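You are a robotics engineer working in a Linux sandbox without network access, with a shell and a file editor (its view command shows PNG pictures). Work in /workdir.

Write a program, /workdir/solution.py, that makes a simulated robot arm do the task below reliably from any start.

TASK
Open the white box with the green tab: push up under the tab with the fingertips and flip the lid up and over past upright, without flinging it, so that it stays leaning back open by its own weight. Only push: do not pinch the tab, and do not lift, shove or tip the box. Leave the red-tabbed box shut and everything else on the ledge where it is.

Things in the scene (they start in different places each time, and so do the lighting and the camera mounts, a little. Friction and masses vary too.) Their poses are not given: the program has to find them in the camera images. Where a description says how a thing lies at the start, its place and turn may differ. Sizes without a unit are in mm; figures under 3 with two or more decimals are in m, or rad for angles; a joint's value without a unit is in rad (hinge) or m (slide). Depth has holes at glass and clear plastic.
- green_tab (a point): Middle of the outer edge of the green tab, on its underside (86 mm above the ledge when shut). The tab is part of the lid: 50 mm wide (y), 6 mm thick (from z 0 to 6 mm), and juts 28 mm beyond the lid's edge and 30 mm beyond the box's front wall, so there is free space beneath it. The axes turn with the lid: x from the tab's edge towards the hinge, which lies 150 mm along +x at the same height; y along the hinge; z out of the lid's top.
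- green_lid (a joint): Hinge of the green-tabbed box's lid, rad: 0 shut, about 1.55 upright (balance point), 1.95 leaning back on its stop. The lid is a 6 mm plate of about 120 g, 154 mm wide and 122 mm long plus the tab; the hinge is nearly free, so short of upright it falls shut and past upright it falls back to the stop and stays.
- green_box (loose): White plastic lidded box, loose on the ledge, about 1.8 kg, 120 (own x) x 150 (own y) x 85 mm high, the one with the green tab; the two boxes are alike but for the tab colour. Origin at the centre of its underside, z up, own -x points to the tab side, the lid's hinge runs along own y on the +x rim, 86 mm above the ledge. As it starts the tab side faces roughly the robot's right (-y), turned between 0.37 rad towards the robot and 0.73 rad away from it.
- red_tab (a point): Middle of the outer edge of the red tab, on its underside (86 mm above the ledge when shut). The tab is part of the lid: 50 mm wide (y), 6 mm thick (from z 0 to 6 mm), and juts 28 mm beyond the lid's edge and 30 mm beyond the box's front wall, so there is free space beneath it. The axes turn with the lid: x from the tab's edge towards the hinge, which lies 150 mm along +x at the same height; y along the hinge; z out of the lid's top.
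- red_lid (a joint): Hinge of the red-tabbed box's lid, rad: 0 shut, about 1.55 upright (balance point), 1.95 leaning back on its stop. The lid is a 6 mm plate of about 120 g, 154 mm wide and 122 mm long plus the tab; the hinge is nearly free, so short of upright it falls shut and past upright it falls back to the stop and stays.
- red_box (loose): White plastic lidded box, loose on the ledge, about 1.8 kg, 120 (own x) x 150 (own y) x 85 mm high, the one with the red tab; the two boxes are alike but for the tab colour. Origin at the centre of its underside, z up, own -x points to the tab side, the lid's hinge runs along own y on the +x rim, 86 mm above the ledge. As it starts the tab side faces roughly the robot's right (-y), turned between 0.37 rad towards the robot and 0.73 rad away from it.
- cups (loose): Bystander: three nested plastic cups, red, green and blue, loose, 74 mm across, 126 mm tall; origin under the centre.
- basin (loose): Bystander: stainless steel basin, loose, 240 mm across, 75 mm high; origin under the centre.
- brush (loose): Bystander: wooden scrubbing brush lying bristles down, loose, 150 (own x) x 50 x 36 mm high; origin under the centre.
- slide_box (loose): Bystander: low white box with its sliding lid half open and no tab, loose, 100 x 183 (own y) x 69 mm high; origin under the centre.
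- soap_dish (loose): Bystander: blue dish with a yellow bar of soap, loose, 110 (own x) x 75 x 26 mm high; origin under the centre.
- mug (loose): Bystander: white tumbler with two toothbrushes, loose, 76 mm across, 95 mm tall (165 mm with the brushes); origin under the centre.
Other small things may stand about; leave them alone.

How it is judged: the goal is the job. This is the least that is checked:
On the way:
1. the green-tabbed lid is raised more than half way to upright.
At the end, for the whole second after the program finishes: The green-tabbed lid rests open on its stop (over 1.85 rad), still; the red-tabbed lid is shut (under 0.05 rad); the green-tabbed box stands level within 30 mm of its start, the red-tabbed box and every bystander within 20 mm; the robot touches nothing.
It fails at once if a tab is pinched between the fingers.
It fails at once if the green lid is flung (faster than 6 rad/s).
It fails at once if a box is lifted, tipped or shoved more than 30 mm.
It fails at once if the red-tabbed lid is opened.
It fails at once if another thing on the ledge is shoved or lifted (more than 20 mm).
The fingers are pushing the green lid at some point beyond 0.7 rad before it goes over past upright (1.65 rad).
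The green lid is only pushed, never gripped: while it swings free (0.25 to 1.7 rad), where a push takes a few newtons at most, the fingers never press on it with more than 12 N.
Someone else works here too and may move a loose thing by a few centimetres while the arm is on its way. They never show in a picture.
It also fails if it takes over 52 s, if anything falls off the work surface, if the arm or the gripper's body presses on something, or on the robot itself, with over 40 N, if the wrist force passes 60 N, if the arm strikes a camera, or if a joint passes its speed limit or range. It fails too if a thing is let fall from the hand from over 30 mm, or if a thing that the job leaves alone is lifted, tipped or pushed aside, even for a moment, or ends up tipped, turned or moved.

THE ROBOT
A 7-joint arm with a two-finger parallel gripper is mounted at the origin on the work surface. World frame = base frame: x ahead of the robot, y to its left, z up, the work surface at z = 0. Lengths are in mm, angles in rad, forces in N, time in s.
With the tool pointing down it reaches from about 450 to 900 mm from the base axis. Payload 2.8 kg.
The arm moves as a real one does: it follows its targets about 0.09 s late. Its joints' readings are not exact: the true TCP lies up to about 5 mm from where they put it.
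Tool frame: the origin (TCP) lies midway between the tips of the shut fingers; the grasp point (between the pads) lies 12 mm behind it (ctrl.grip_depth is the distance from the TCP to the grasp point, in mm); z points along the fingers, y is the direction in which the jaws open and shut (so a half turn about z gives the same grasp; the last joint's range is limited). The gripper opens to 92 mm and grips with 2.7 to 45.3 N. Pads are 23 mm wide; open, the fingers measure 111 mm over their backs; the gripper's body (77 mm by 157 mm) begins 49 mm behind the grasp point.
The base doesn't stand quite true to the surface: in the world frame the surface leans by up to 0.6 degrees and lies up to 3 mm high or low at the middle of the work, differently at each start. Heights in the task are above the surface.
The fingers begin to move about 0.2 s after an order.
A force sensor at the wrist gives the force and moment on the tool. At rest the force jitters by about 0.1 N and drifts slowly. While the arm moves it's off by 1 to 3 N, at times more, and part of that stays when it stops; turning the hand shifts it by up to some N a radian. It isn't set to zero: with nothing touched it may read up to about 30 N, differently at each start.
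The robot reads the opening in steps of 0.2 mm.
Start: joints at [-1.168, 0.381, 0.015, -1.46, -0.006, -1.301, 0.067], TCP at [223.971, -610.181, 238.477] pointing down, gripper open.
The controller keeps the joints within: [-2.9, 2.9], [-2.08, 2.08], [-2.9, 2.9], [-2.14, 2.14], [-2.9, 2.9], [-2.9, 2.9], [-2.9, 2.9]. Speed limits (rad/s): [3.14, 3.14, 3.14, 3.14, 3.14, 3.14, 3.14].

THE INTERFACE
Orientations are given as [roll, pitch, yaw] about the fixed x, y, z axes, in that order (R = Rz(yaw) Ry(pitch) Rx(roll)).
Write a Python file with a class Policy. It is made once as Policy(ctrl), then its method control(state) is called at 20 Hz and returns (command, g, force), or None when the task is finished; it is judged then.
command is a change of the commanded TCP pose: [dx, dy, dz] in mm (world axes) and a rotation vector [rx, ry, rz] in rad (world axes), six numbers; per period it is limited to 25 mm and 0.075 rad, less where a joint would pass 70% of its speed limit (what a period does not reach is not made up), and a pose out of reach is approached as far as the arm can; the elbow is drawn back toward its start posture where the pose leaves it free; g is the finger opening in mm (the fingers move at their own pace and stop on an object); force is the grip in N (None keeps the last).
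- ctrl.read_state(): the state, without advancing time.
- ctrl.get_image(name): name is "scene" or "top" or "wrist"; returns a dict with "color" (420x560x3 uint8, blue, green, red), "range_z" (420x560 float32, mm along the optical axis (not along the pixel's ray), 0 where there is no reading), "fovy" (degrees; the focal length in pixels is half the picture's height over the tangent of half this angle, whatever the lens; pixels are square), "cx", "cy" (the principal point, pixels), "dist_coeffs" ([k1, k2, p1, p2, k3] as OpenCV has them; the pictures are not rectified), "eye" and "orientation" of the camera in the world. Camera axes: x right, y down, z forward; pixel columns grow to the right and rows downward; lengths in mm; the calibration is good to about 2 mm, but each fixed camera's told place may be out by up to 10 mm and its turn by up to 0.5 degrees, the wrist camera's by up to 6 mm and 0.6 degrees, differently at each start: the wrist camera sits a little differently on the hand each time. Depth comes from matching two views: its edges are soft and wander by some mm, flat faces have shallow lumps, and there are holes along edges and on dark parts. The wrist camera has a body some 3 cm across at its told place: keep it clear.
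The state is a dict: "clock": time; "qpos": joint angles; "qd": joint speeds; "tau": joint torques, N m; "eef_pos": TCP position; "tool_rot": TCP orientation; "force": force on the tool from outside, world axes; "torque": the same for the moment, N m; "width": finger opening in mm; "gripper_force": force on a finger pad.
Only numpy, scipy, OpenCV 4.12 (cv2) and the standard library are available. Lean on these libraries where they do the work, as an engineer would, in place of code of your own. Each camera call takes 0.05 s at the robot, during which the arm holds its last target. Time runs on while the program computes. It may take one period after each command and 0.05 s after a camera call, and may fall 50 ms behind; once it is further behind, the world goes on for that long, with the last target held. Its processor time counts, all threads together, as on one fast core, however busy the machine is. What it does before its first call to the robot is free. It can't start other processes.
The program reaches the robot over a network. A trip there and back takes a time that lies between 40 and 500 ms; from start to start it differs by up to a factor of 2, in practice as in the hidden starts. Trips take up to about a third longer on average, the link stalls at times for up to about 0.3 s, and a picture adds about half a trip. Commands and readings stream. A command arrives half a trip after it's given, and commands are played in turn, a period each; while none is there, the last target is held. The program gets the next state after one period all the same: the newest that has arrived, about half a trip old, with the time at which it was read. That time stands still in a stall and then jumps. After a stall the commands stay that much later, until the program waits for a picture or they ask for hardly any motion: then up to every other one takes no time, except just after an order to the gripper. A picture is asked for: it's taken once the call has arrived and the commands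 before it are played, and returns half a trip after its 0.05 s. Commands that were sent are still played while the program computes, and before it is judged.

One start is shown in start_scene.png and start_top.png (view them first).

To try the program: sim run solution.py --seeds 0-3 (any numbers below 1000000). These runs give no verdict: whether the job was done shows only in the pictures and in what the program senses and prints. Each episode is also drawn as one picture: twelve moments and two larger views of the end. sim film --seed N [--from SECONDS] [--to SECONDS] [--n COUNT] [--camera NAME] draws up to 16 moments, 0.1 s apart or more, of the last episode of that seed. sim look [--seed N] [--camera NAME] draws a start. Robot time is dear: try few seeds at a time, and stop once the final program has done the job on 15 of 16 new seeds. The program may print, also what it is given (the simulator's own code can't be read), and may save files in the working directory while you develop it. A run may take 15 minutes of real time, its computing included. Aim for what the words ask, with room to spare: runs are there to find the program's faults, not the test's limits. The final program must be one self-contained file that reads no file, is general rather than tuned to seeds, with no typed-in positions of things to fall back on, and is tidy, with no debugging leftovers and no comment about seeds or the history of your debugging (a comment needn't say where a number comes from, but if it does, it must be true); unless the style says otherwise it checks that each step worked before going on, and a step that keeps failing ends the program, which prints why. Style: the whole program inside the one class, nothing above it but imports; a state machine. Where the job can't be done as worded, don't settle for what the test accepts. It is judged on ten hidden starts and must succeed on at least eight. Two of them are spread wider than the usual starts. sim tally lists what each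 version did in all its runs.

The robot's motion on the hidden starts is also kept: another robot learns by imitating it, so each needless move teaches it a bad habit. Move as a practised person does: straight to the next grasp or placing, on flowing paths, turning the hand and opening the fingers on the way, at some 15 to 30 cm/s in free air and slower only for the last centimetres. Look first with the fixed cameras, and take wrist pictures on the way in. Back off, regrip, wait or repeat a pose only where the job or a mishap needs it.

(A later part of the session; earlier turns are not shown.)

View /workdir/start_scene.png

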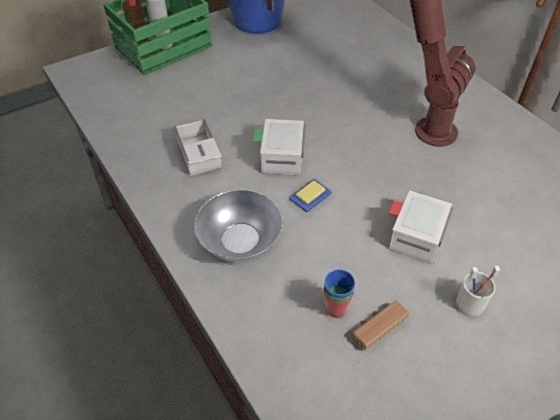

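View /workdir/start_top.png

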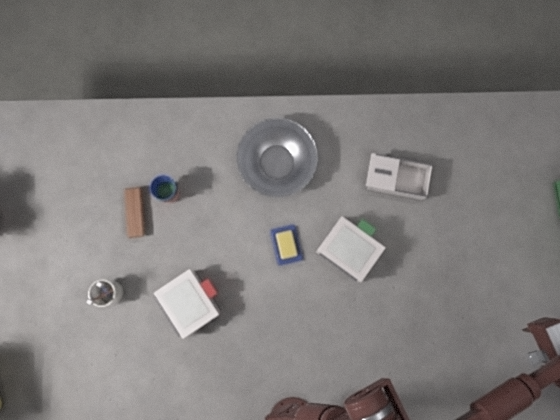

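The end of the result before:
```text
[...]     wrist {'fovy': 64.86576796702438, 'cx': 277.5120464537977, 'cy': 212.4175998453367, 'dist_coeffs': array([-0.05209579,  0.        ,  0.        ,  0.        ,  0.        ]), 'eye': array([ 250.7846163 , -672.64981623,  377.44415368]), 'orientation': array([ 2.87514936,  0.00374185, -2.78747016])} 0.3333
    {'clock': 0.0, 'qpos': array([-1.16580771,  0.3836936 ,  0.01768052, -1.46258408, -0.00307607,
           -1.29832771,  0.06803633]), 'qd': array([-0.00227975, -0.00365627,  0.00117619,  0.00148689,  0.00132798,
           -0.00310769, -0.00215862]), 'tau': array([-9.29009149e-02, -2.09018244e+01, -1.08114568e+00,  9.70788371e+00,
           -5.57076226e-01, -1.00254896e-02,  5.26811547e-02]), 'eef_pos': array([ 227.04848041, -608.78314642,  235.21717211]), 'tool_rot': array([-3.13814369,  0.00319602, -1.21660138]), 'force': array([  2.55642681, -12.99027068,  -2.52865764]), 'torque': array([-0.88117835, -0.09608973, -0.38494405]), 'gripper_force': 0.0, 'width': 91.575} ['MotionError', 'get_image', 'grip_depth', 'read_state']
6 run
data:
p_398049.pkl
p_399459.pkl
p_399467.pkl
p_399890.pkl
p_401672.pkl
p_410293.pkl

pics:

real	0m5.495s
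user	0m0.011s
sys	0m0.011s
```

```bash
cd /workdir; cat > v.py <<'E'
import pickle,glob,cv2,numpy as np
ids=[410293,401672,399467,398049,399459,399890]
D=[pickle.load(open(f'data/p_{i}.pkl','rb')) for i in ids]
cv2.imwrite('a.png',np.vstack([np.hstack([d['top']['color'] for d in D[i:i+3]]) for i in (0,3)]))
cv2.imwrite('b.png',np.vstack([np.hstack([d['scene']['color'] for d in D[1:4]]),np.hstack([D[0]['wrist']['color'],cv2.applyColorMap(np.clip((D[0]['top']['range_z']-1500),0,255).astype('u1'),2),cv2.applyColorMap(np.clip((D[0]['wrist']['range_z']/2),0,255).astype('u1'),2)])]))
E
python3 v.py; sim look --seed 0; ls . pics
```

View /workdir/a.png

View /workdir/b.png

```text
picture: /workdir/pics/look_1.png
.:
a.png
b.png
data
pics
probe.py
start_scene.png
start_top.png
v.py

pics:
look_1.png
```

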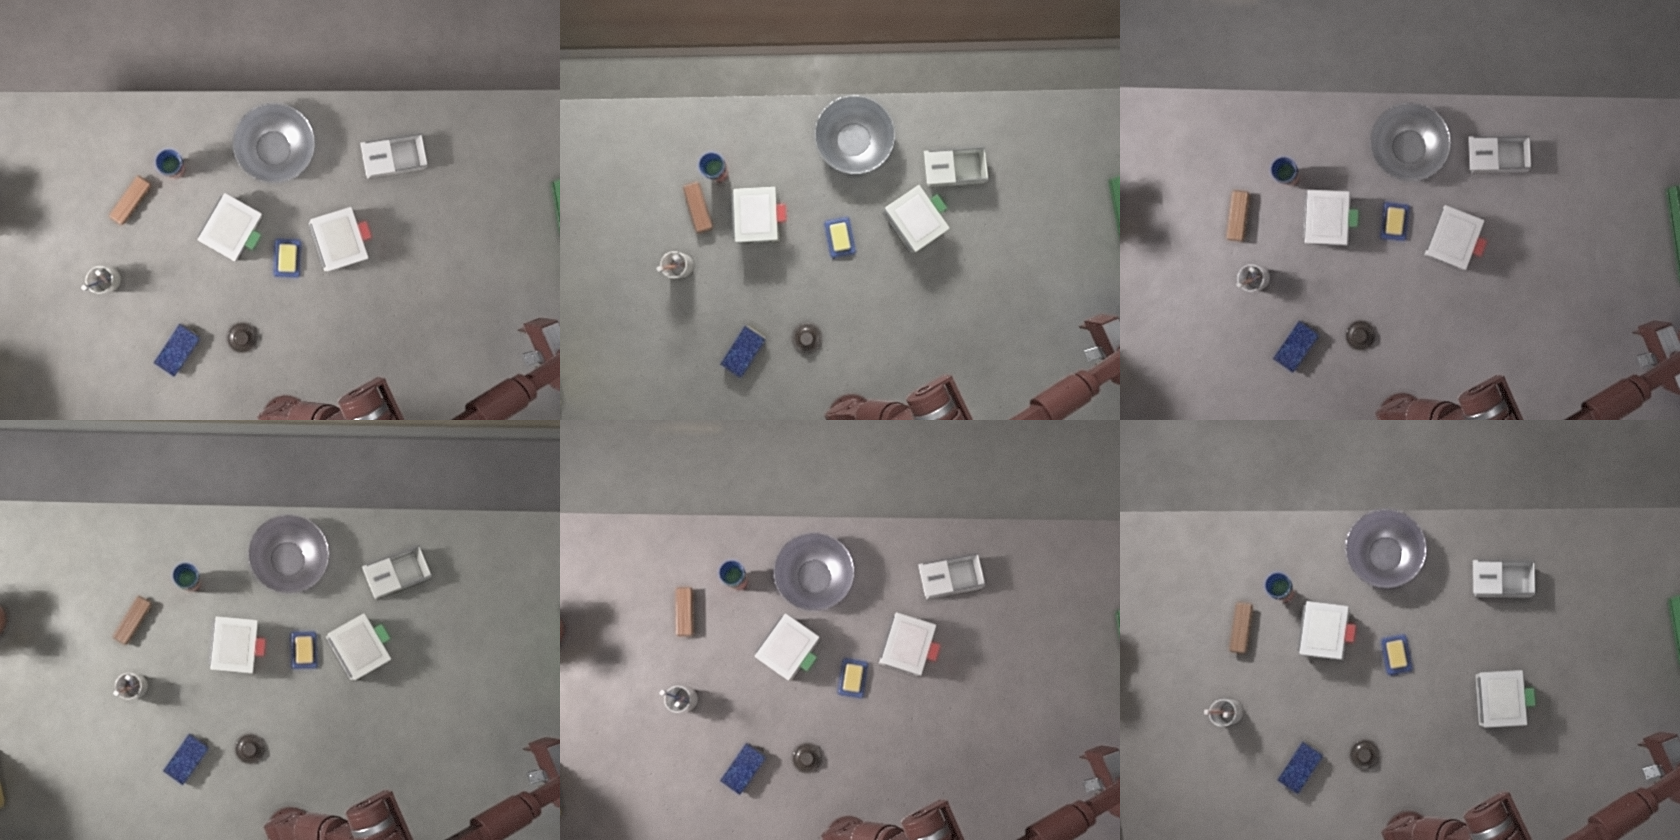

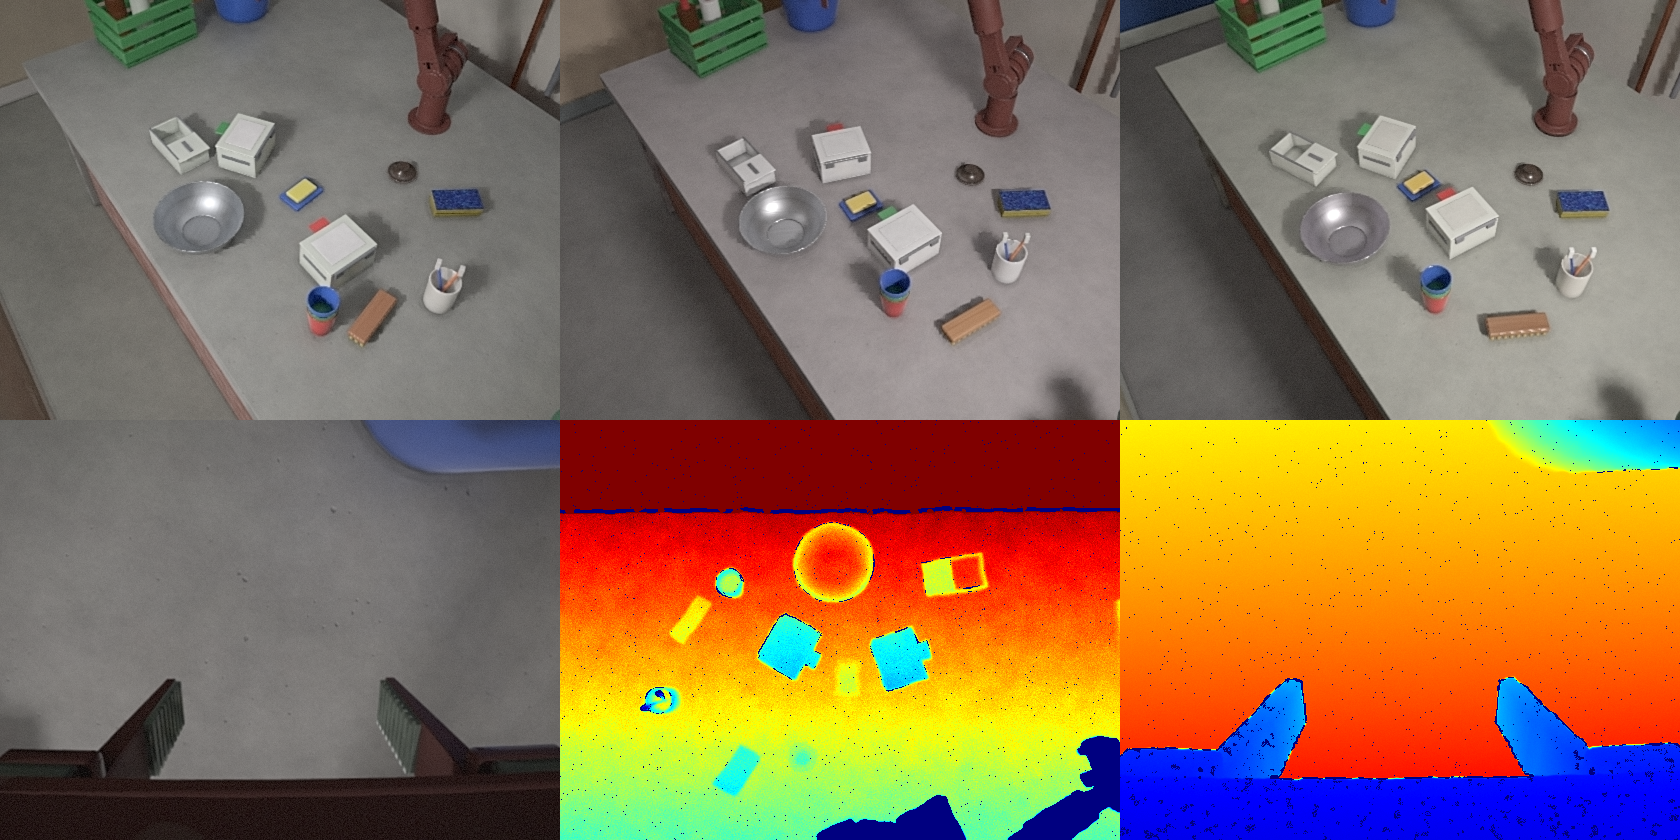

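```bash
cd /workdir; cat > lib.py <<'E'
import pickle,cv2,numpy as np
from scipy.spatial.transform import Rotation as Ro
def rays(im):
    h,w=im['range_z'].shape; f=h/2/np.tan(np.radians(im['fovy'])/2)
    K=np.array([[f,0,im['cx']],[0,f,im['cy']],[0,0,1]])
    uv=np.stack(np.meshgrid(np.arange(w),np.arange(h)),-1).astype('f4').reshape(-1,1,2)
    xy=cv2.undistortPoints(uv,K,im['dist_coeffs']).reshape(h,w,2)
    return np.dstack([xy,np.ones((h,w))])
def cloud(im):
    return (rays(im)*im['range_z'][...,None])@Ro.from_euler('xyz',im['orientation']).as_matrix().T+im['eye']
ids=[410293,401672,399467,398049,399459,399890]
D=[pickle.load(open(f'data/p_{i}.pkl','rb')) for i in ids]
E
cat > v.py <<'E'
from lib import *
np.set_printoptions(precision=2,suppress=True,linewidth=200)
T=[];C=[]
for d in D:
    st=d['st'];R=Ro.from_euler('xyz',st['tool_rot']).as_matrix();im=d['wrist']
    print('cam',(im['eye']-st['eef_pos'])@R,Ro.from_matrix(R.T@Ro.from_euler('xyz',im['orientation']).as_matrix()).as_euler('xyz'))
    P=(cloud(im)-st['eef_pos'])@R;m=(im['range_z']>0)&(im['range_z']<200);p=P[m]
    c=np.zeros((400,900,3),'u1')
    for q,col in zip(p,im['color'][m]):
        if -90<q[2]<9 and abs(q[1])<70 and -20<q[0]<60:
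            c[int(40-q[2]*4),int(280+q[1]*4)]=255;c[int(40-q[2]*4),int(650+q[0]*4)]=255
    c[40]=(0,0,255);c[:,650]=(0,0,255);c[:,280-183]=c[:,280+183]=(0,255,0)
    T.append(c);C.append(cv2.resize(cv2.convertScaleAbs(im['color'][240:380,90:480],alpha=2),(900,323)))
    im=d['top'];P=cloud(im);hsv=cv2.cvtColor(im['color'],cv2.COLOR_BGR2HSV)
    g=cv2.inRange(hsv,(45,70,40),(85,255,255));n,l,s,_=cv2.connectedComponentsWithStats(g)
    for i in range(1,n):
        k=(l==i)&(im['range_z']>0)
        if k.sum()>15: print('  ',k.sum(),np.median(P[k],0),np.median(hsv[k],0))
    k=(abs(P[...,2])<20);A=np.c_[P[k][:,:2]-[500,0],np.ones(k.sum())];x=np.linalg.lstsq(A,P[k][:,2])[0];print('  plane',x*[1000,1000,1],(A@x-P[k][:,2]).std())
cv2.imwrite('a.png',np.vstack([np.hstack(T[:2]),np.hstack(T[2:4]),np.hstack(C[:2]),np.hstack(C[2:4])]))
E
python3 v.py; python3 -c "import matplotlib"
```

View /workdir/a.png

View /workdir/pics/look_1.png

```text
cam [  67.68   -0.53 -142.41] [-0.26 -0.    1.57]
   30 [747.37 341.31  79.17] [77. 77. 65.]
   119 [ 650.92 -809.6    20.25] [ 64.  76. 125.]
   64 [516.76  94.54  94.61] [ 64.  76. 159.]
  plane [-1.92  7.1   7.12] 4.495599917961677
cam [  67.68   -0.56 -142.45] [-0.26 -0.    1.57]
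   74 [734.4  412.68  65.08] [72.  74.5 78. ]
   244 [ 633.03 -796.43   10.17] [ 63.  80. 114.]
   77 [ 607.45 -247.67   82.02] [ 64.  79. 153.]
  plane [-8.85  6.76 -4.68] 5.268785047569967
cam [  67.65   -0.48 -142.42] [-0.26 -0.    1.57]
   22 [720.17 365.69  77.15] [77.5 74.  46.5]
   427 [ 619.1  -812.98   33.43] [65. 77. 98.]
   60 [582.79 152.29  99.2 ] [ 65.  77. 129.]
  plane [5.38 7.86 6.67] 4.607684309395879
cam [  67.67   -0.52 -142.44] [-0.26 -0.    1.57]
   144 [731.64 315.89  66.31] [74. 79. 73.]
   79 [ 577.84 -259.81   91.74] [ 64.  80. 148.]
  plane [ 8.42 -2.68 -1.89] 5.0748591137388575
cam [  67.66   -0.54 -142.4 ] [-0.26 -0.    1.57]
   92 [765.03 355.03  62.3 ] [75. 75. 67.]
   55 [507.42 125.57  89.02] [ 64.  76. 152.]
  plane [-8.12 -1.26 -2.7 ] 5.204391372001674
cam [  67.68   -0.6  -142.44] [-0.26 -0.    1.57]
   70 [725.94 365.03  72.3 ] [77. 73. 63.]
   321 [ 622.75 -808.4    19.46] [ 65.  85. 109.]
   87 [ 391.06 -343.58   88.6 ] [ 66.  82. 125.]
  plane [-0.4   8.97  2.3 ] 4.7493655999383195
Traceback (most recent call last):
  File "<string>", line 1, in <module>
    import matplotlib
ModuleNotFoundError: No module named 'matplotlib'
```

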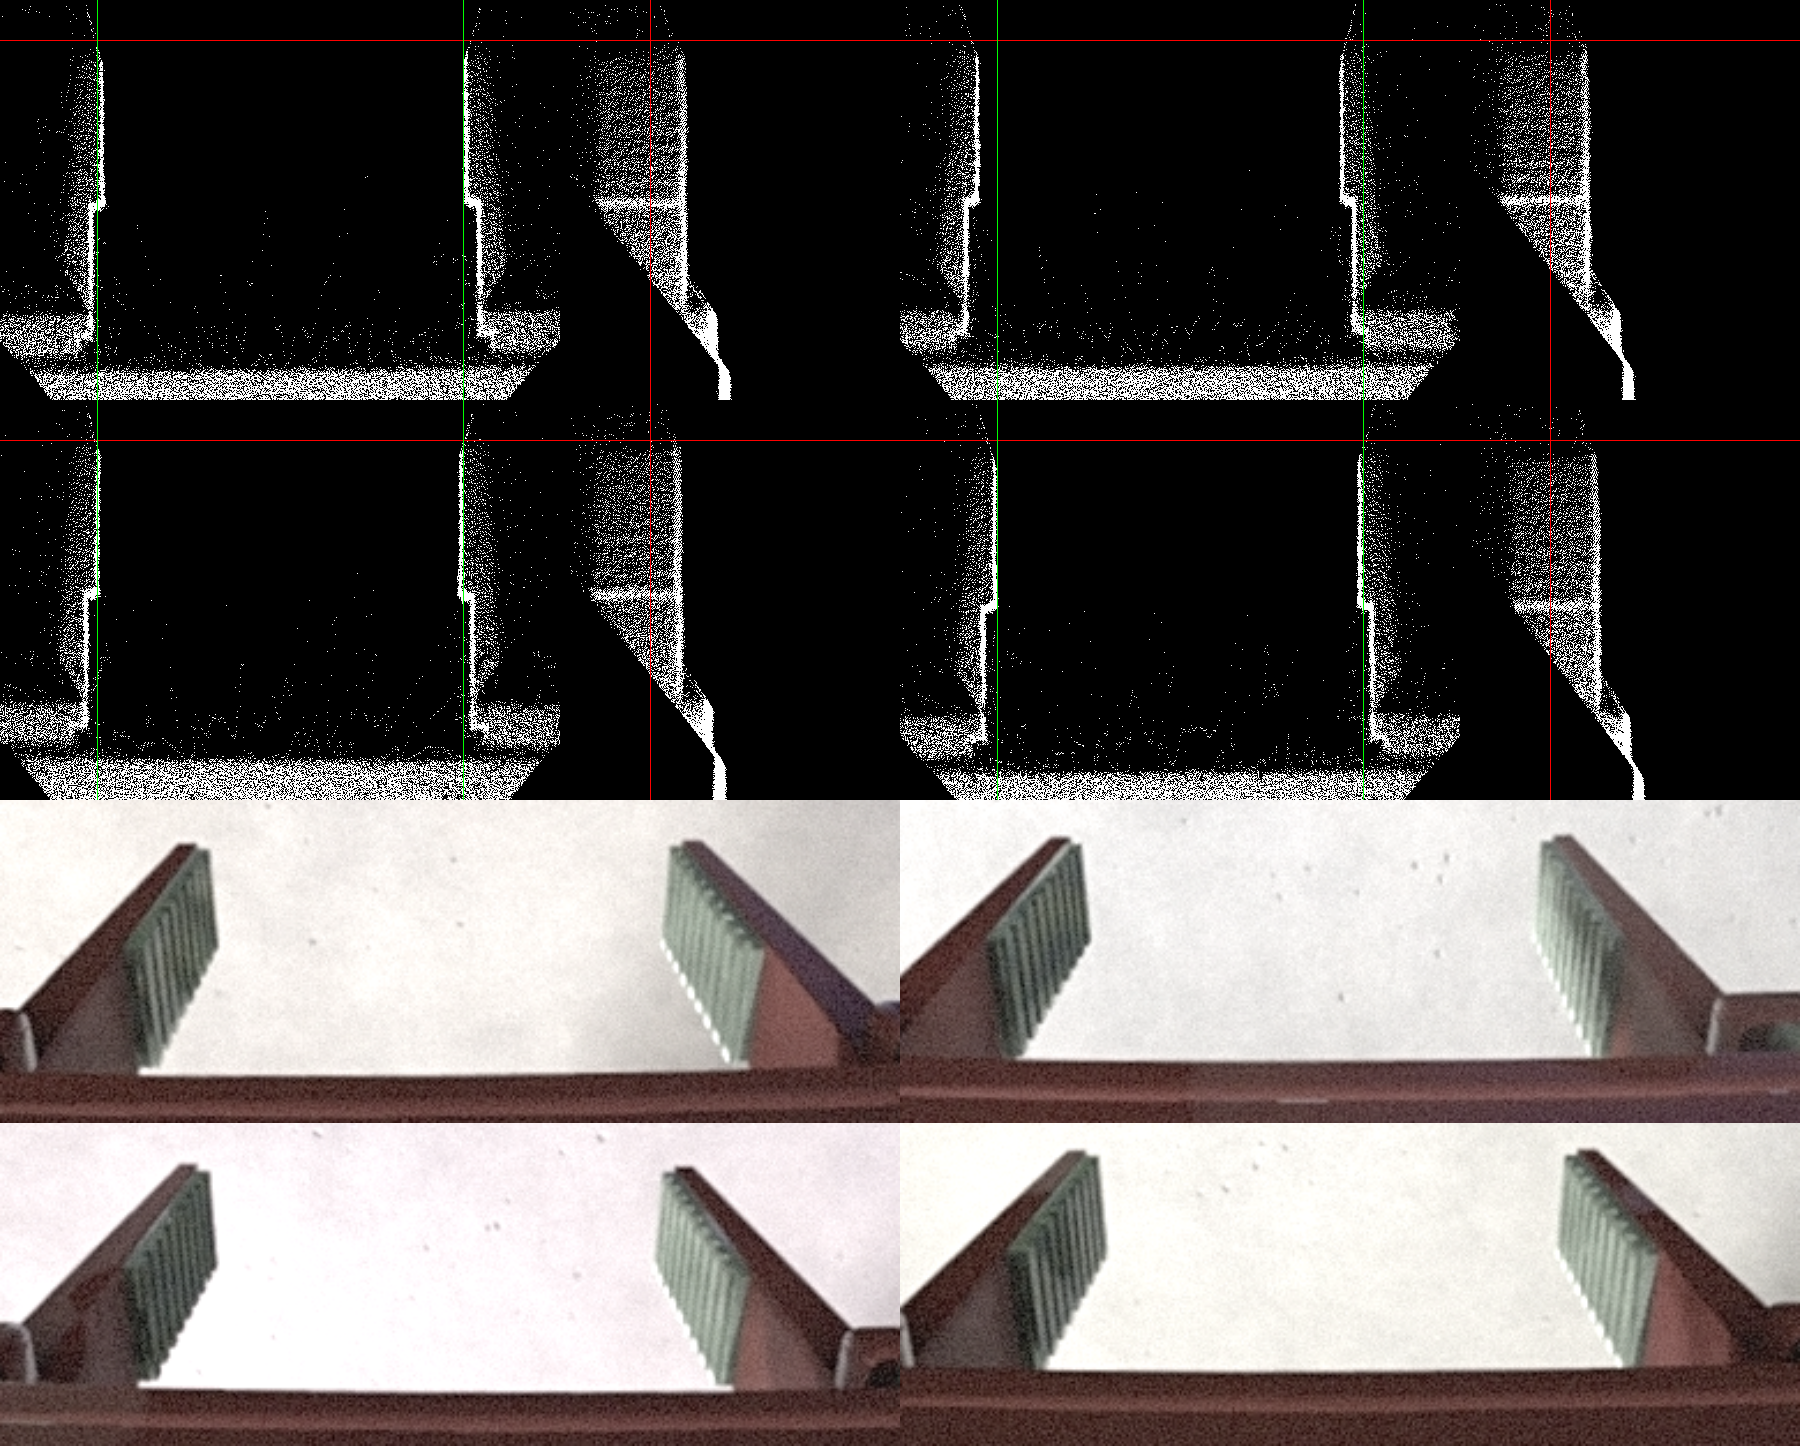

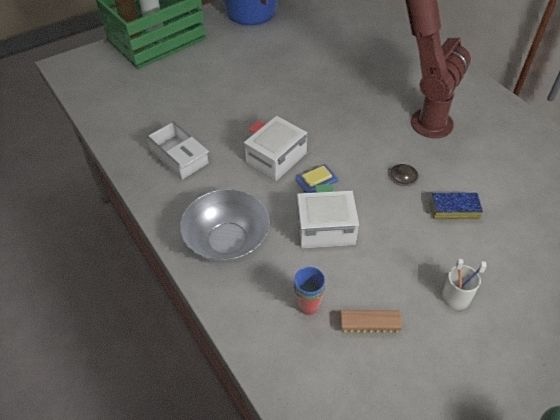

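```bash
cd /workdir; cat > probe2.py <<'E'
import numpy as np, pickle, cv2
from scipy.spatial.transform import Rotation as Ro
def rays(im):
    h,w=im['range_z'].shape; f=h/2/np.tan(np.radians(im['fovy'])/2)
    K=np.array([[f,0,im['cx']],[0,f,im['cy']],[0,0,1]])
    uv=np.stack(np.meshgrid(np.arange(w),np.arange(h)),-1).astype('f4').reshape(-1,1,2)
    xy=cv2.undistortPoints(uv,K,im['dist_coeffs']).reshape(h,w,2)
    return np.dstack([xy,np.ones((h,w))])
def cloud(im):
    return (rays(im)*im['range_z'][...,None])@Ro.from_euler('xyz',im['orientation']).as_matrix().T+im['eye']
class Policy:
    def __init__(s, ctrl):
        s.c=ctrl; s.g=s.run(); s.log=[]; s.ims=[]
    def control(s, st):
        s.st=st
        return next(s.g,None)
    def go(s,p,R,T):
        n=int(T*20);u=np.linspace(0,1,n+1);u=np.diff(u*u*(3-2*u));d=np.r_[p-s.p,(R*s.R.inv()).as_rotvec()]
        for k in u:
            s.p=s.p+d[:3]*k; s.log.append((s.st,s.p)); yield d*k,0,10
        s.R=R
    def run(s):
        s.p=s.st['eef_pos'];s.R=Ro.from_euler('xyz',s.st['tool_rot'])
        im=s.c.get_image('top');P=cloud(im);hsv=cv2.cvtColor(im['color'],cv2.COLOR_BGR2HSV)
        s.ims.append((s.c.get_image('wrist'),s.st))
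        g=(cv2.inRange(hsv,(55,50,100),(70,255,255))>0)&(abs(P[...,2]-92)<15)&(abs(P[...,1])<600)
        t=np.median(P[g],0);k=(abs(P[...,2]-t[2])<10)&(np.linalg.norm(P-t,axis=2)<170)
        n,l,a,_=cv2.connectedComponentsWithStats(k.astype('u1'));c=P[l==1+a[1:,4].argmax()].mean(0)
        u=c-t;u[2]=0;u/=np.linalg.norm(u);al=np.radians(55);Z=np.array([0,0,1.])
        z=u*np.cos(al)-Z*np.sin(al);x=-u*np.sin(al)-Z*np.cos(al);R=Ro.from_matrix(np.c_[x,np.cross(z,x),z])
        e=t-u*14;print(e,u)
        for back,T in((150,4),(100,.7),(60,.7)):
            yield from s.go(e-Z*38-z*back,R,T)
            s.ims.append((s.c.get_image('wrist'),s.c.read_state()))
            yield from s.go(s.p,R,.5)
            s.ims.append((s.c.get_image('wrist'),s.c.read_state()))
            print(s.st['eef_pos']-s.p,(Ro.from_euler('xyz',s.st['tool_rot'])*R.inv()).as_rotvec(),s.st['qpos'].round(2))
        pickle.dump((im,s.ims,s.log),open('data/q_%d.pkl'%int(abs(im['eye'][0])*1000),'wb'))
E
sim run probe2.py --seeds 0-1;sim run probe2.py --seeds 5; ls pics
```

```text
seed 0: ran (9.48 s)
  peaks (forces smoothed over 0.04 s; joint_speed as a share of its limit): {'wrist_N': 0.76, 'joint_speed': 0.18}
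  printed:
    [511.74253399  79.821743    93.79833849] [0.50617567 0.8624304  0.        ]
    [-3.5544883  -0.85410154  2.11311052] [-0.00068515  0.00588565 -0.00228853] [-0.32  0.01  0.04 -2.11  0.72 -0.99  1.43]
    [-2.38042093 -1.19497504  3.23992928] [-0.00146454  0.00319709 -0.00205639] [-0.17  0.09 -0.05 -2.12  0.78 -0.89  1.39]
    [-2.47346791 -1.02735018  3.09619879] [-0.00133689  0.00360239 -0.00182514] [-0.08  0.17 -0.09 -2.13  0.85 -0.81  1.34]
seed 1: ran (9.41 s)
  peaks (forces smoothed over 0.04 s; joint_speed as a share of its limit): {'wrist_N': 0.85, 'joint_speed': 0.11}
  printed:
    [ 612.54378608 -259.03797625   83.34197683] [-0.52876996  0.84876518  0.        ]
    [-0.16530174 -0.30921944  3.29428536] [-0.00184511 -0.00159856  0.00019839] [-0.65  0.94  0.32 -0.77  0.09 -1.96  0.64]
    [-0.33225029 -0.66333734  3.20417431] [-2.82945160e-03 -1.26515974e-03  6.11477380e-05] [-0.64  0.9   0.29 -0.93  0.12 -1.84  0.61]
    [-0.26457943 -0.30714601  3.20828953] [-0.00291008 -0.00115481  0.00054359] [-0.63  0.88  0.26 -1.04  0.13 -1.75  0.6 ]
seed 0 drawn, picture: /workdir/pics/film_8_0.png
seed 1 drawn, picture: /workdir/pics/film_8_1.png
2 run
seed 5: ran (9.2 s)
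  peaks (forces smoothed over 0.04 s; joint_speed as a share of its limit): {'wrist_N': 0.69, 'joint_speed': 0.07}
  printed:
    [ 388.28096957 -356.37633553   88.79143021] [-0.00707957  0.99997494  0.        ]
    [-2.67198496 -1.61725306  3.42435485] [-0.00275072  0.00351947 -0.00012037] [-1.05  0.59  0.15 -1.36  0.27 -1.69  0.62]
    [-2.53592278 -0.96814242  3.33570422] [-0.00285053  0.00339392  0.00082382] [-1.04  0.58  0.16 -1.47  0.28 -1.59  0.61]
    [-2.29425161 -0.86104904  3.6580755 ] [-0.00372234  0.00337533  0.00182255] [-1.02  0.58  0.16 -1.55  0.28 -1.51  0.61]
seed 5 drawn, picture: /workdir/pics/film_9_5.png
1 run
film_8_0.png
film_8_1.png
film_9_5.png
look_1.png
```

```bash
cd /workdir; cat > v.py <<'E'
from lib import *
from scipy.optimize import least_squares
np.set_printoptions(precision=2,suppress=True,linewidth=200)
Q=[pickle.load(open(f'data/q_{ids[i]}.pkl','rb')) for i in (0,1,5)]
cv2.imwrite('a.png',np.vstack([np.hstack([q[1][i][0]['color'] for i in (1,3,5)]) for q in Q]))
L=[s for q in Q for s,_ in q[2]]
q=np.array([s['qpos'] for s in L]);p=np.array([s['eef_pos'] for s in L]);R=Ro.from_euler('xyz',[s['tool_rot'] for s in L])
A=Ro.from_euler('ZYZ',q[:,:3]);B=A*Ro.from_euler('YZ',q[:,3:5]*[-1,1]);C=B*Ro.from_euler('YZ',q[:,5:]*[-1,1])
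print((C.inv()*R).as_rotvec()[::60])
def f(x): return (np.array([0,0,x[0]])+A.apply([x[4],0,x[1]])+B.apply([x[5],0,x[2]])+R.apply([0,0,x[3]])-p).ravel()
r=least_squares(f,[300,400,400,200,0,0]);print(r.x,r.fun.std())
for s,c in Q[0][2][::4]: print(round(s['clock'],2),s['eef_pos']-c,s['force'],s['width'])
for qq in Q:
  for im,st in qq[1]: print(im['eye'],st['eef_pos'],st['clock'])
E
python3 v.py
```

View /workdir/a.png

View /workdir/pics/film_8_0.png

```text
[[ 0.   -0.   -3.14]
 [-0.    0.    3.14]
 [ 0.   -0.    3.14]
 [ 0.   -0.   -3.14]
 [-0.    0.    3.14]
 [-0.   -0.   -3.14]
 [ 0.   -0.    3.14]]
[ 80.91 533.9  452.08 283.62 -10.74 -56.55] 13.080052765995871
0.0 [-0.11 -0.29  0.03] [  5.7   11.03 -18.49] 91.575
0.48 [-2.76 -6.94  0.65] [  5.79  10.64 -18.54] 91.575
0.68 [ -9.28 -17.06   2.79] [  5.11  11.   -18.35] 67.815
0.88 [-12.27 -24.24   4.74] [  5.15  10.51 -18.58] 17.16
1.08 [-14.01 -30.31   5.85] [  5.46  11.38 -18.15] 0.495
1.28 [-16.01 -35.78   6.46] [  5.    10.92 -18.11] 0.495
1.48 [-18.62 -40.77   7.02] [  5.86  11.1  -18.01] 0.495
1.68 [-20.52 -44.75   7.45] [  5.43  10.81 -18.48] 0.495
1.88 [-21.47 -47.53   7.75] [  6.12  10.69 -18.56] 0.495
2.08 [-22.25 -49.1    8.02] [  5.6   10.73 -18.28] 0.495
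2.28 [-22.34 -49.71   8.14] [  6.44  11.67 -17.89] 0.495
2.48 [-21.94 -49.1    8.06] [  5.58  10.64 -18.49] 0.495
2.68 [-21.86 -48.18   7.84] [  5.76  10.83 -18.81] 0.495
2.88 [-21.12 -46.09   7.59] [  6.1   10.05 -18.  ] 0.495
3.08 [-19.92 -42.98   7.27] [  6.49  11.7  -17.64] 0.495
3.28 [-18.41 -38.87   6.85] [  6.32  10.51 -18.28] 0.495
3.48 [-16.46 -33.81   6.38] [  6.02  11.42 -18.39] 0.495
3.68 [-14.02 -27.23   5.76] [  6.04  10.56 -17.96] 0.495
3.88 [-11.01 -19.53   5.18] [  6.53  10.65 -18.32] 0.495
4.08 [ -7.35 -12.1    5.3 ] [  6.23  10.23 -18.01] 0.495
4.28 [-3.83 -4.07  3.98] [  6.15  10.69 -18.27] 0.495
4.64 [-2.89 -1.16  2.77] [  6.1   10.49 -18.11] 0.495
4.84 [-3.73 -0.87  1.98] [  5.99  10.68 -18.06] 0.495
5.2 [-4.42 -3.93  7.72] [  5.8   10.49 -18.26] 0.495
5.4 [ -7.35 -12.22  19.76] [  5.6   10.94 -18.35] 0.495
5.6 [ -7.01 -13.23  20.63] [  5.8   10.69 -17.7 ] 0.495
5.8 [-4.14 -1.83  9.07] [  6.41  10.98 -18.23] 0.495
6.17 [-2.35 -0.43  3.21] [  5.9   10.8  -17.98] 0.495
6.37 [-2.37 -0.96  3.24] [  6.07  10.73 -18.12] 0.495
6.72 [-3.84 -3.67  6.96] [  6.23  10.78 -17.97] 0.495
6.92 [-6.68 -9.04 16.02] [  5.6   10.82 -17.41] 0.495
7.12 [-7.04 -9.08 16.33] [  5.74  10.86 -17.37] 0.495
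7.33 [-4.22 -3.49  7.5 ] [  6.42  10.78 -18.17] 0.495
7.69 [-2.5  -1.02  3.08] [  6.41  10.82 -18.07] 0.495
7.89 [-2.47 -1.    3.1 ] [  6.35  10.69 -18.05] 0.495
[ 250.44 -672.85  377.53] [ 226.41 -609.12  235.33] 0.0
[ 396.56 -114.79  260.65] [465.45   4.35 181.88] 4.4417
[ 396.21 -113.6   259.38] [465.28   4.63 181.35] 5.1
[411.37 -88.54 221.12] [480.17  30.66 141.05] 5.9667
[411.36 -89.25 219.16] [480.3   28.95 140.85] 6.625
[422.41 -69.94 187.78] [491.67  49.23 108.15] 7.4917
[423.01 -69.16 186.27] [491.86  49.13 108.06] 8.15
[ 247.98 -673.74  377.5 ] [ 224.12 -609.96  235.29] 0.0
[ 731.1  -446.76  249.81] [ 657.98 -331.89  171.34] 4.4167
[ 730.67 -448.4   249.6 ] [ 657.7  -332.77  171.45] 5.0667
[ 716.85 -424.83  209.19] [ 643.13 -307.66  129.96] 5.925
[ 715.44 -424.15  208.69] [ 642.58 -308.2   130.45] 6.5667
[ 704.24 -404.99  177.42] [ 630.73 -288.33   97.88] 7.425
[ 703.44 -404.31  175.95] [ 630.5  -288.45   97.69] 8.075
[ 250.77 -672.66  377.47] [ 227.05 -608.78  235.22] 0.0
[ 388.21 -580.41  255.46] [ 386.6  -443.26  177.02] 4.3833
[ 387.97 -580.95  255.29] [ 386.13 -444.17  177.09] 5.0083
[ 389.06 -552.21  215.96] [ 386.83 -414.08  136.2 ] 5.8333
[ 387.94 -551.65  214.25] [ 385.89 -414.94  136.03] 6.45
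[ 388.3  -529.43  184.05] [ 386.59 -391.41  104.44] 7.2667
[ 388.14 -528.56  181.84] [ 385.94 -391.9   103.42] 7.8833
```

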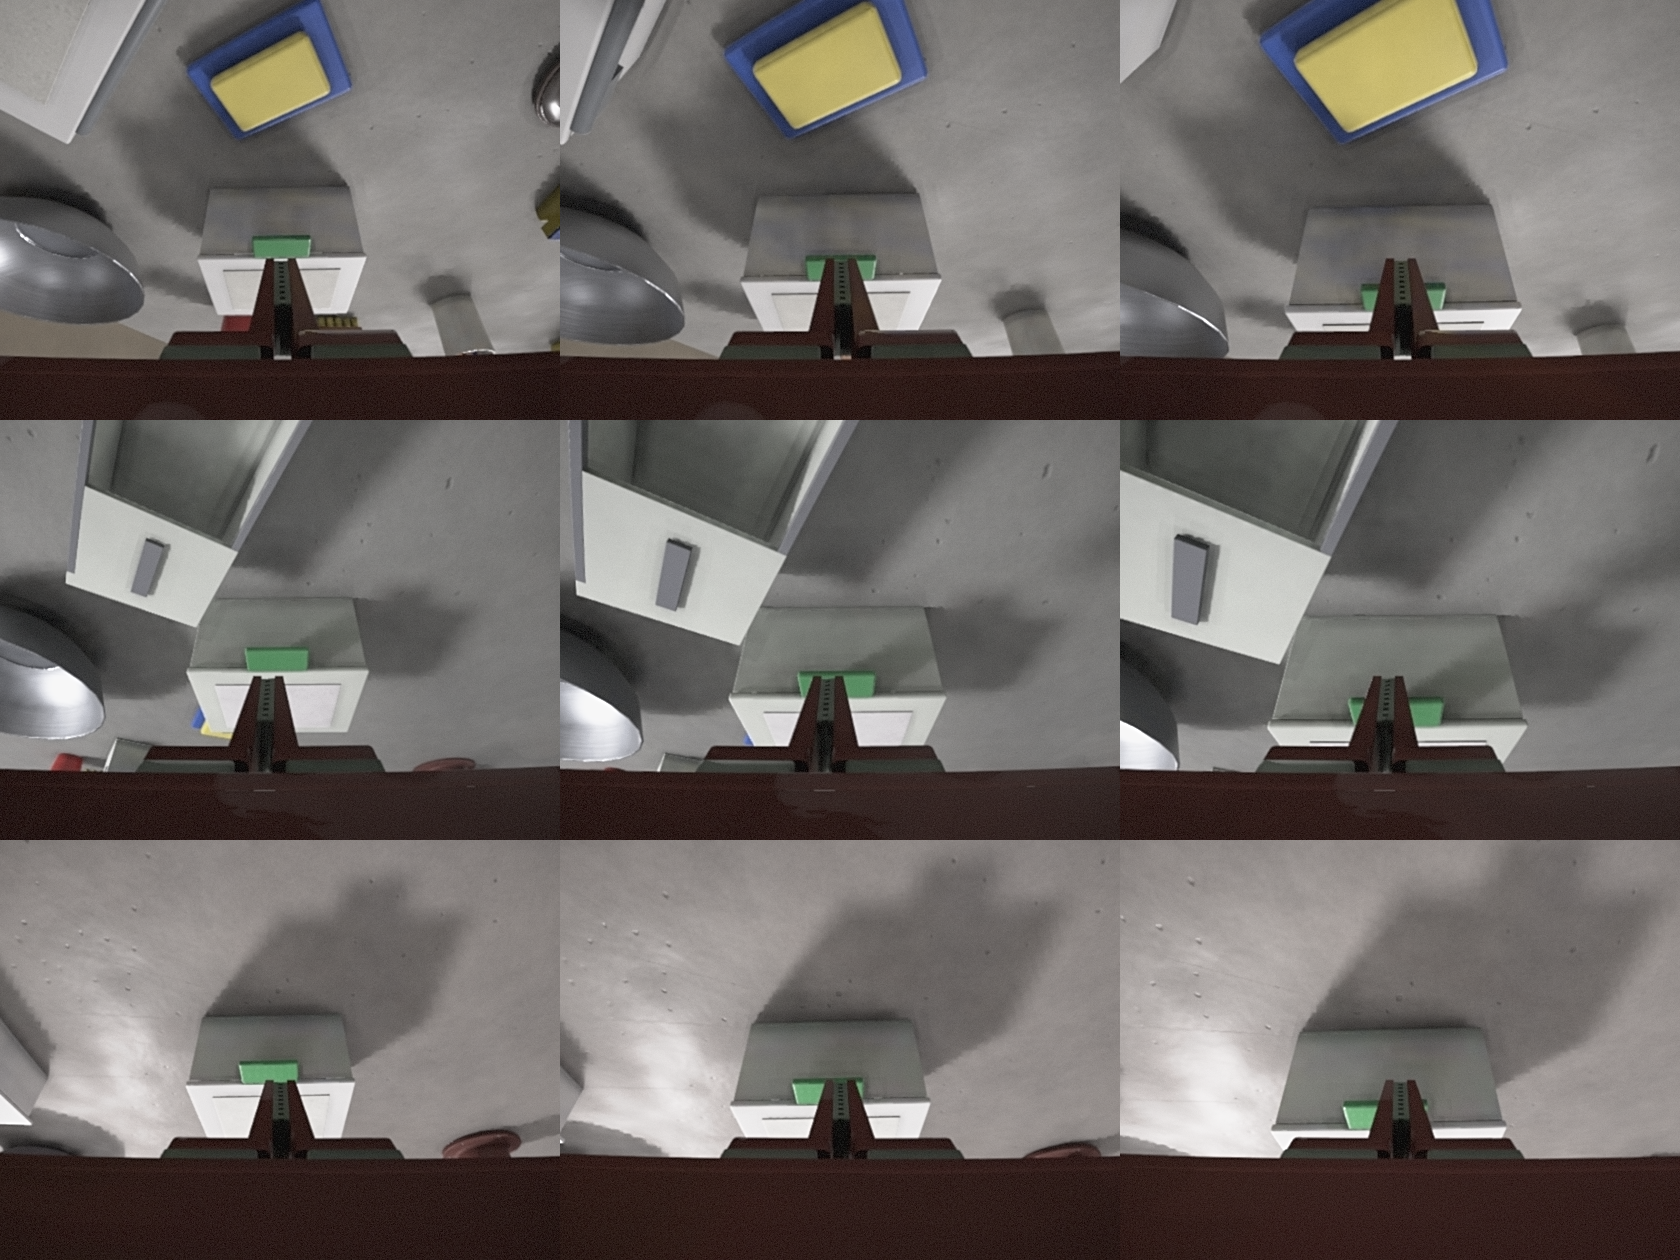

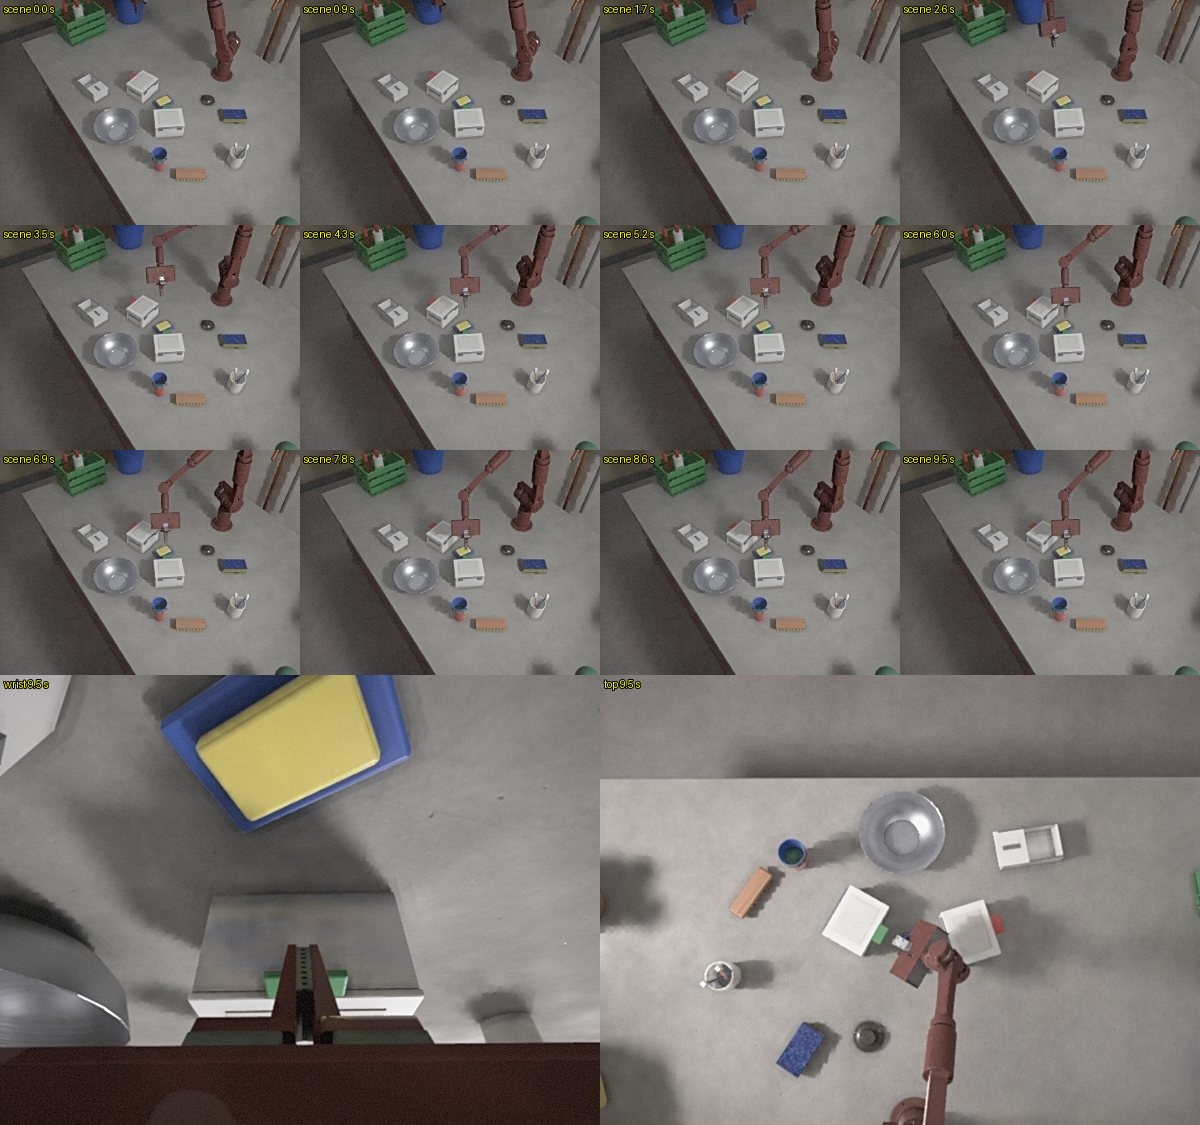

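```bash
cd /workdir; cat > v.py <<'E'
from lib import *
np.set_printoptions(precision=2,suppress=True,linewidth=200)
Q=[pickle.load(open(f'data/q_{ids[i]}.pkl','rb')) for i in (0,1,5)]
L=[s for q in Q for s,_ in q[2]]
q=np.array([s['qpos'] for s in L]);p=np.array([s['eef_pos'] for s in L]);R=Ro.from_euler('xyz',[s['tool_rot'] for s in L])
F=[Ro.identity(len(q))]
for i,(a,sg) in enumerate(zip('zyzyzyz',[1,1,1,-1,1,-1,1])): F.append(F[-1]*Ro.from_euler(a,sg*q[:,i:i+1]))
print(abs((F[-1].inv()*R*Ro.from_euler('z',np.pi)).as_rotvec()).max(0)*1000)
A=np.concatenate([f.as_matrix() for f in F],2).reshape(-1,24)
import itertools
names=[f'{i}{a}' for i in range(8) for a in 'xyz']
sel=[2,8,14,23]
for _ in range(6):
    def fit(s):
        x=np.linalg.lstsq(A[:,s],p.ravel())[0];return (A[:,s]@x-p.ravel()).std(),x
    j=min((j for j in range(24) if j not in sel),key=lambda j:fit(sel+[j])[0]);sel.append(j);print([names[k] for k in sel],fit(sel))
# hand cloud
im,st=Q[0][1][2];Rt=Ro.from_euler('xyz',st['tool_rot']).as_matrix();P=(cloud(im)-st['eef_pos'])@Rt;m=(im['range_z']>0)&(im['range_z']<170);pp=P[m]
for z in range(0,-130,-8):
    k=(pp[:,2]<z)&(pp[:,2]>z-8)
    if k.sum():print(z,k.sum(),np.percentile(pp[k,0],[50,98]),np.percentile(pp[k,1],[2,98]))
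T=[]
for qq in Q:
    im,st=qq[1][3];P=cloud(im);z=Ro.from_euler('xyz',st['tool_rot']).as_matrix()[:,2];u=z*[1,1,0];u/=np.linalg.norm(u);v=np.cross([0,0,1],u)
    X=(P-st['eef_pos'])@u;Y=(P-st['eef_pos'])@v;k=(abs(Y)<40)&(X>0)&(X<130)&(P[...,2]<115)&(P[...,2]>-15)
    c=np.zeros((540,560,3),'u1');c[(470-P[k][:,2]*4).astype(int),(X[k]*4).astype(int)]=cv2.convertScaleAbs(im['color'],alpha=1.6)[k]
    T.append(np.vstack([c,cv2.resize(im['color'][190:330,200:340],(560,560),interpolation=0)]))
cv2.imwrite('a.png',np.hstack(T))
E
python3 v.py
```

View /workdir/a.png

```text
[0. 0. 0.]
['0z', '2z', '4z', '7z', '5y'] (np.float64(2.7328396946884257), array([185.43, 507.1 , 480.16, 292.85, -39.1 ]))
['0z', '2z', '4z', '7z', '5y', '7y'] (np.float64(2.3074522118067593), array([189.46, 516.55, 474.93, 305.77, -48.85,   9.07]))
['0z', '2z', '4z', '7z', '5y', '7y', '5x'] (np.float64(2.058235170361886), array([202.79, 510.81, 478.77, 300.39, -54.17,  13.04,  12.17]))
['0z', '2z', '4z', '7z', '5y', '7y', '5x', '2x'] (np.float64(1.6343435159347488), array([212.42, 497.99, 478.56, 287.49, -52.68,  11.68,  20.8 ,   7.42]))
['0z', '2z', '4z', '7z', '5y', '7y', '5x', '2x', '1y'] (np.float64(1.32875171103675), array([212.44, 497.15, 475.19, 289.26, -59.85,  11.34,  15.9 ,  10.29,   8.41]))
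['0z', '2z', '4z', '7z', '5y', '7y', '5x', '2x', '1y', '3y'] (np.float64(3.6153547288896657e-13), array([210.55, 487.67, 483.84, 295.37, -39.98,   0.  ,  -0.  ,  -0.  ,  67.09, -67.88]))
0 128 [7.86 8.82] [-7.34 12.61]
-8 277 [8.14 9.06] [-6.01  9.41]
-16 376 [8.08 9.1 ] [-7.96 10.4 ]
-24 476 [8.05 9.01] [-7.45 15.5 ]
-32 641 [8.12 9.07] [-7.61 10.37]
-40 1252 [4.02 9.21] [-8.05 10.53]
-48 751 [8.66 9.53] [-9.3  11.81]
-56 339 [ 9.15 12.97] [-72.12  64.45]
-64 2043 [15.77 16.64] [-27.11  30.62]
-72 3897 [15.96 16.96] [-34.55  39.32]
-80 10481 [18.83 19.78] [-57.61  58.25]
-88 17735 [18.89 19.91] [-52.23  52.35]
-96 5955 [19.01 20.09] [-48.84  49.01]
```

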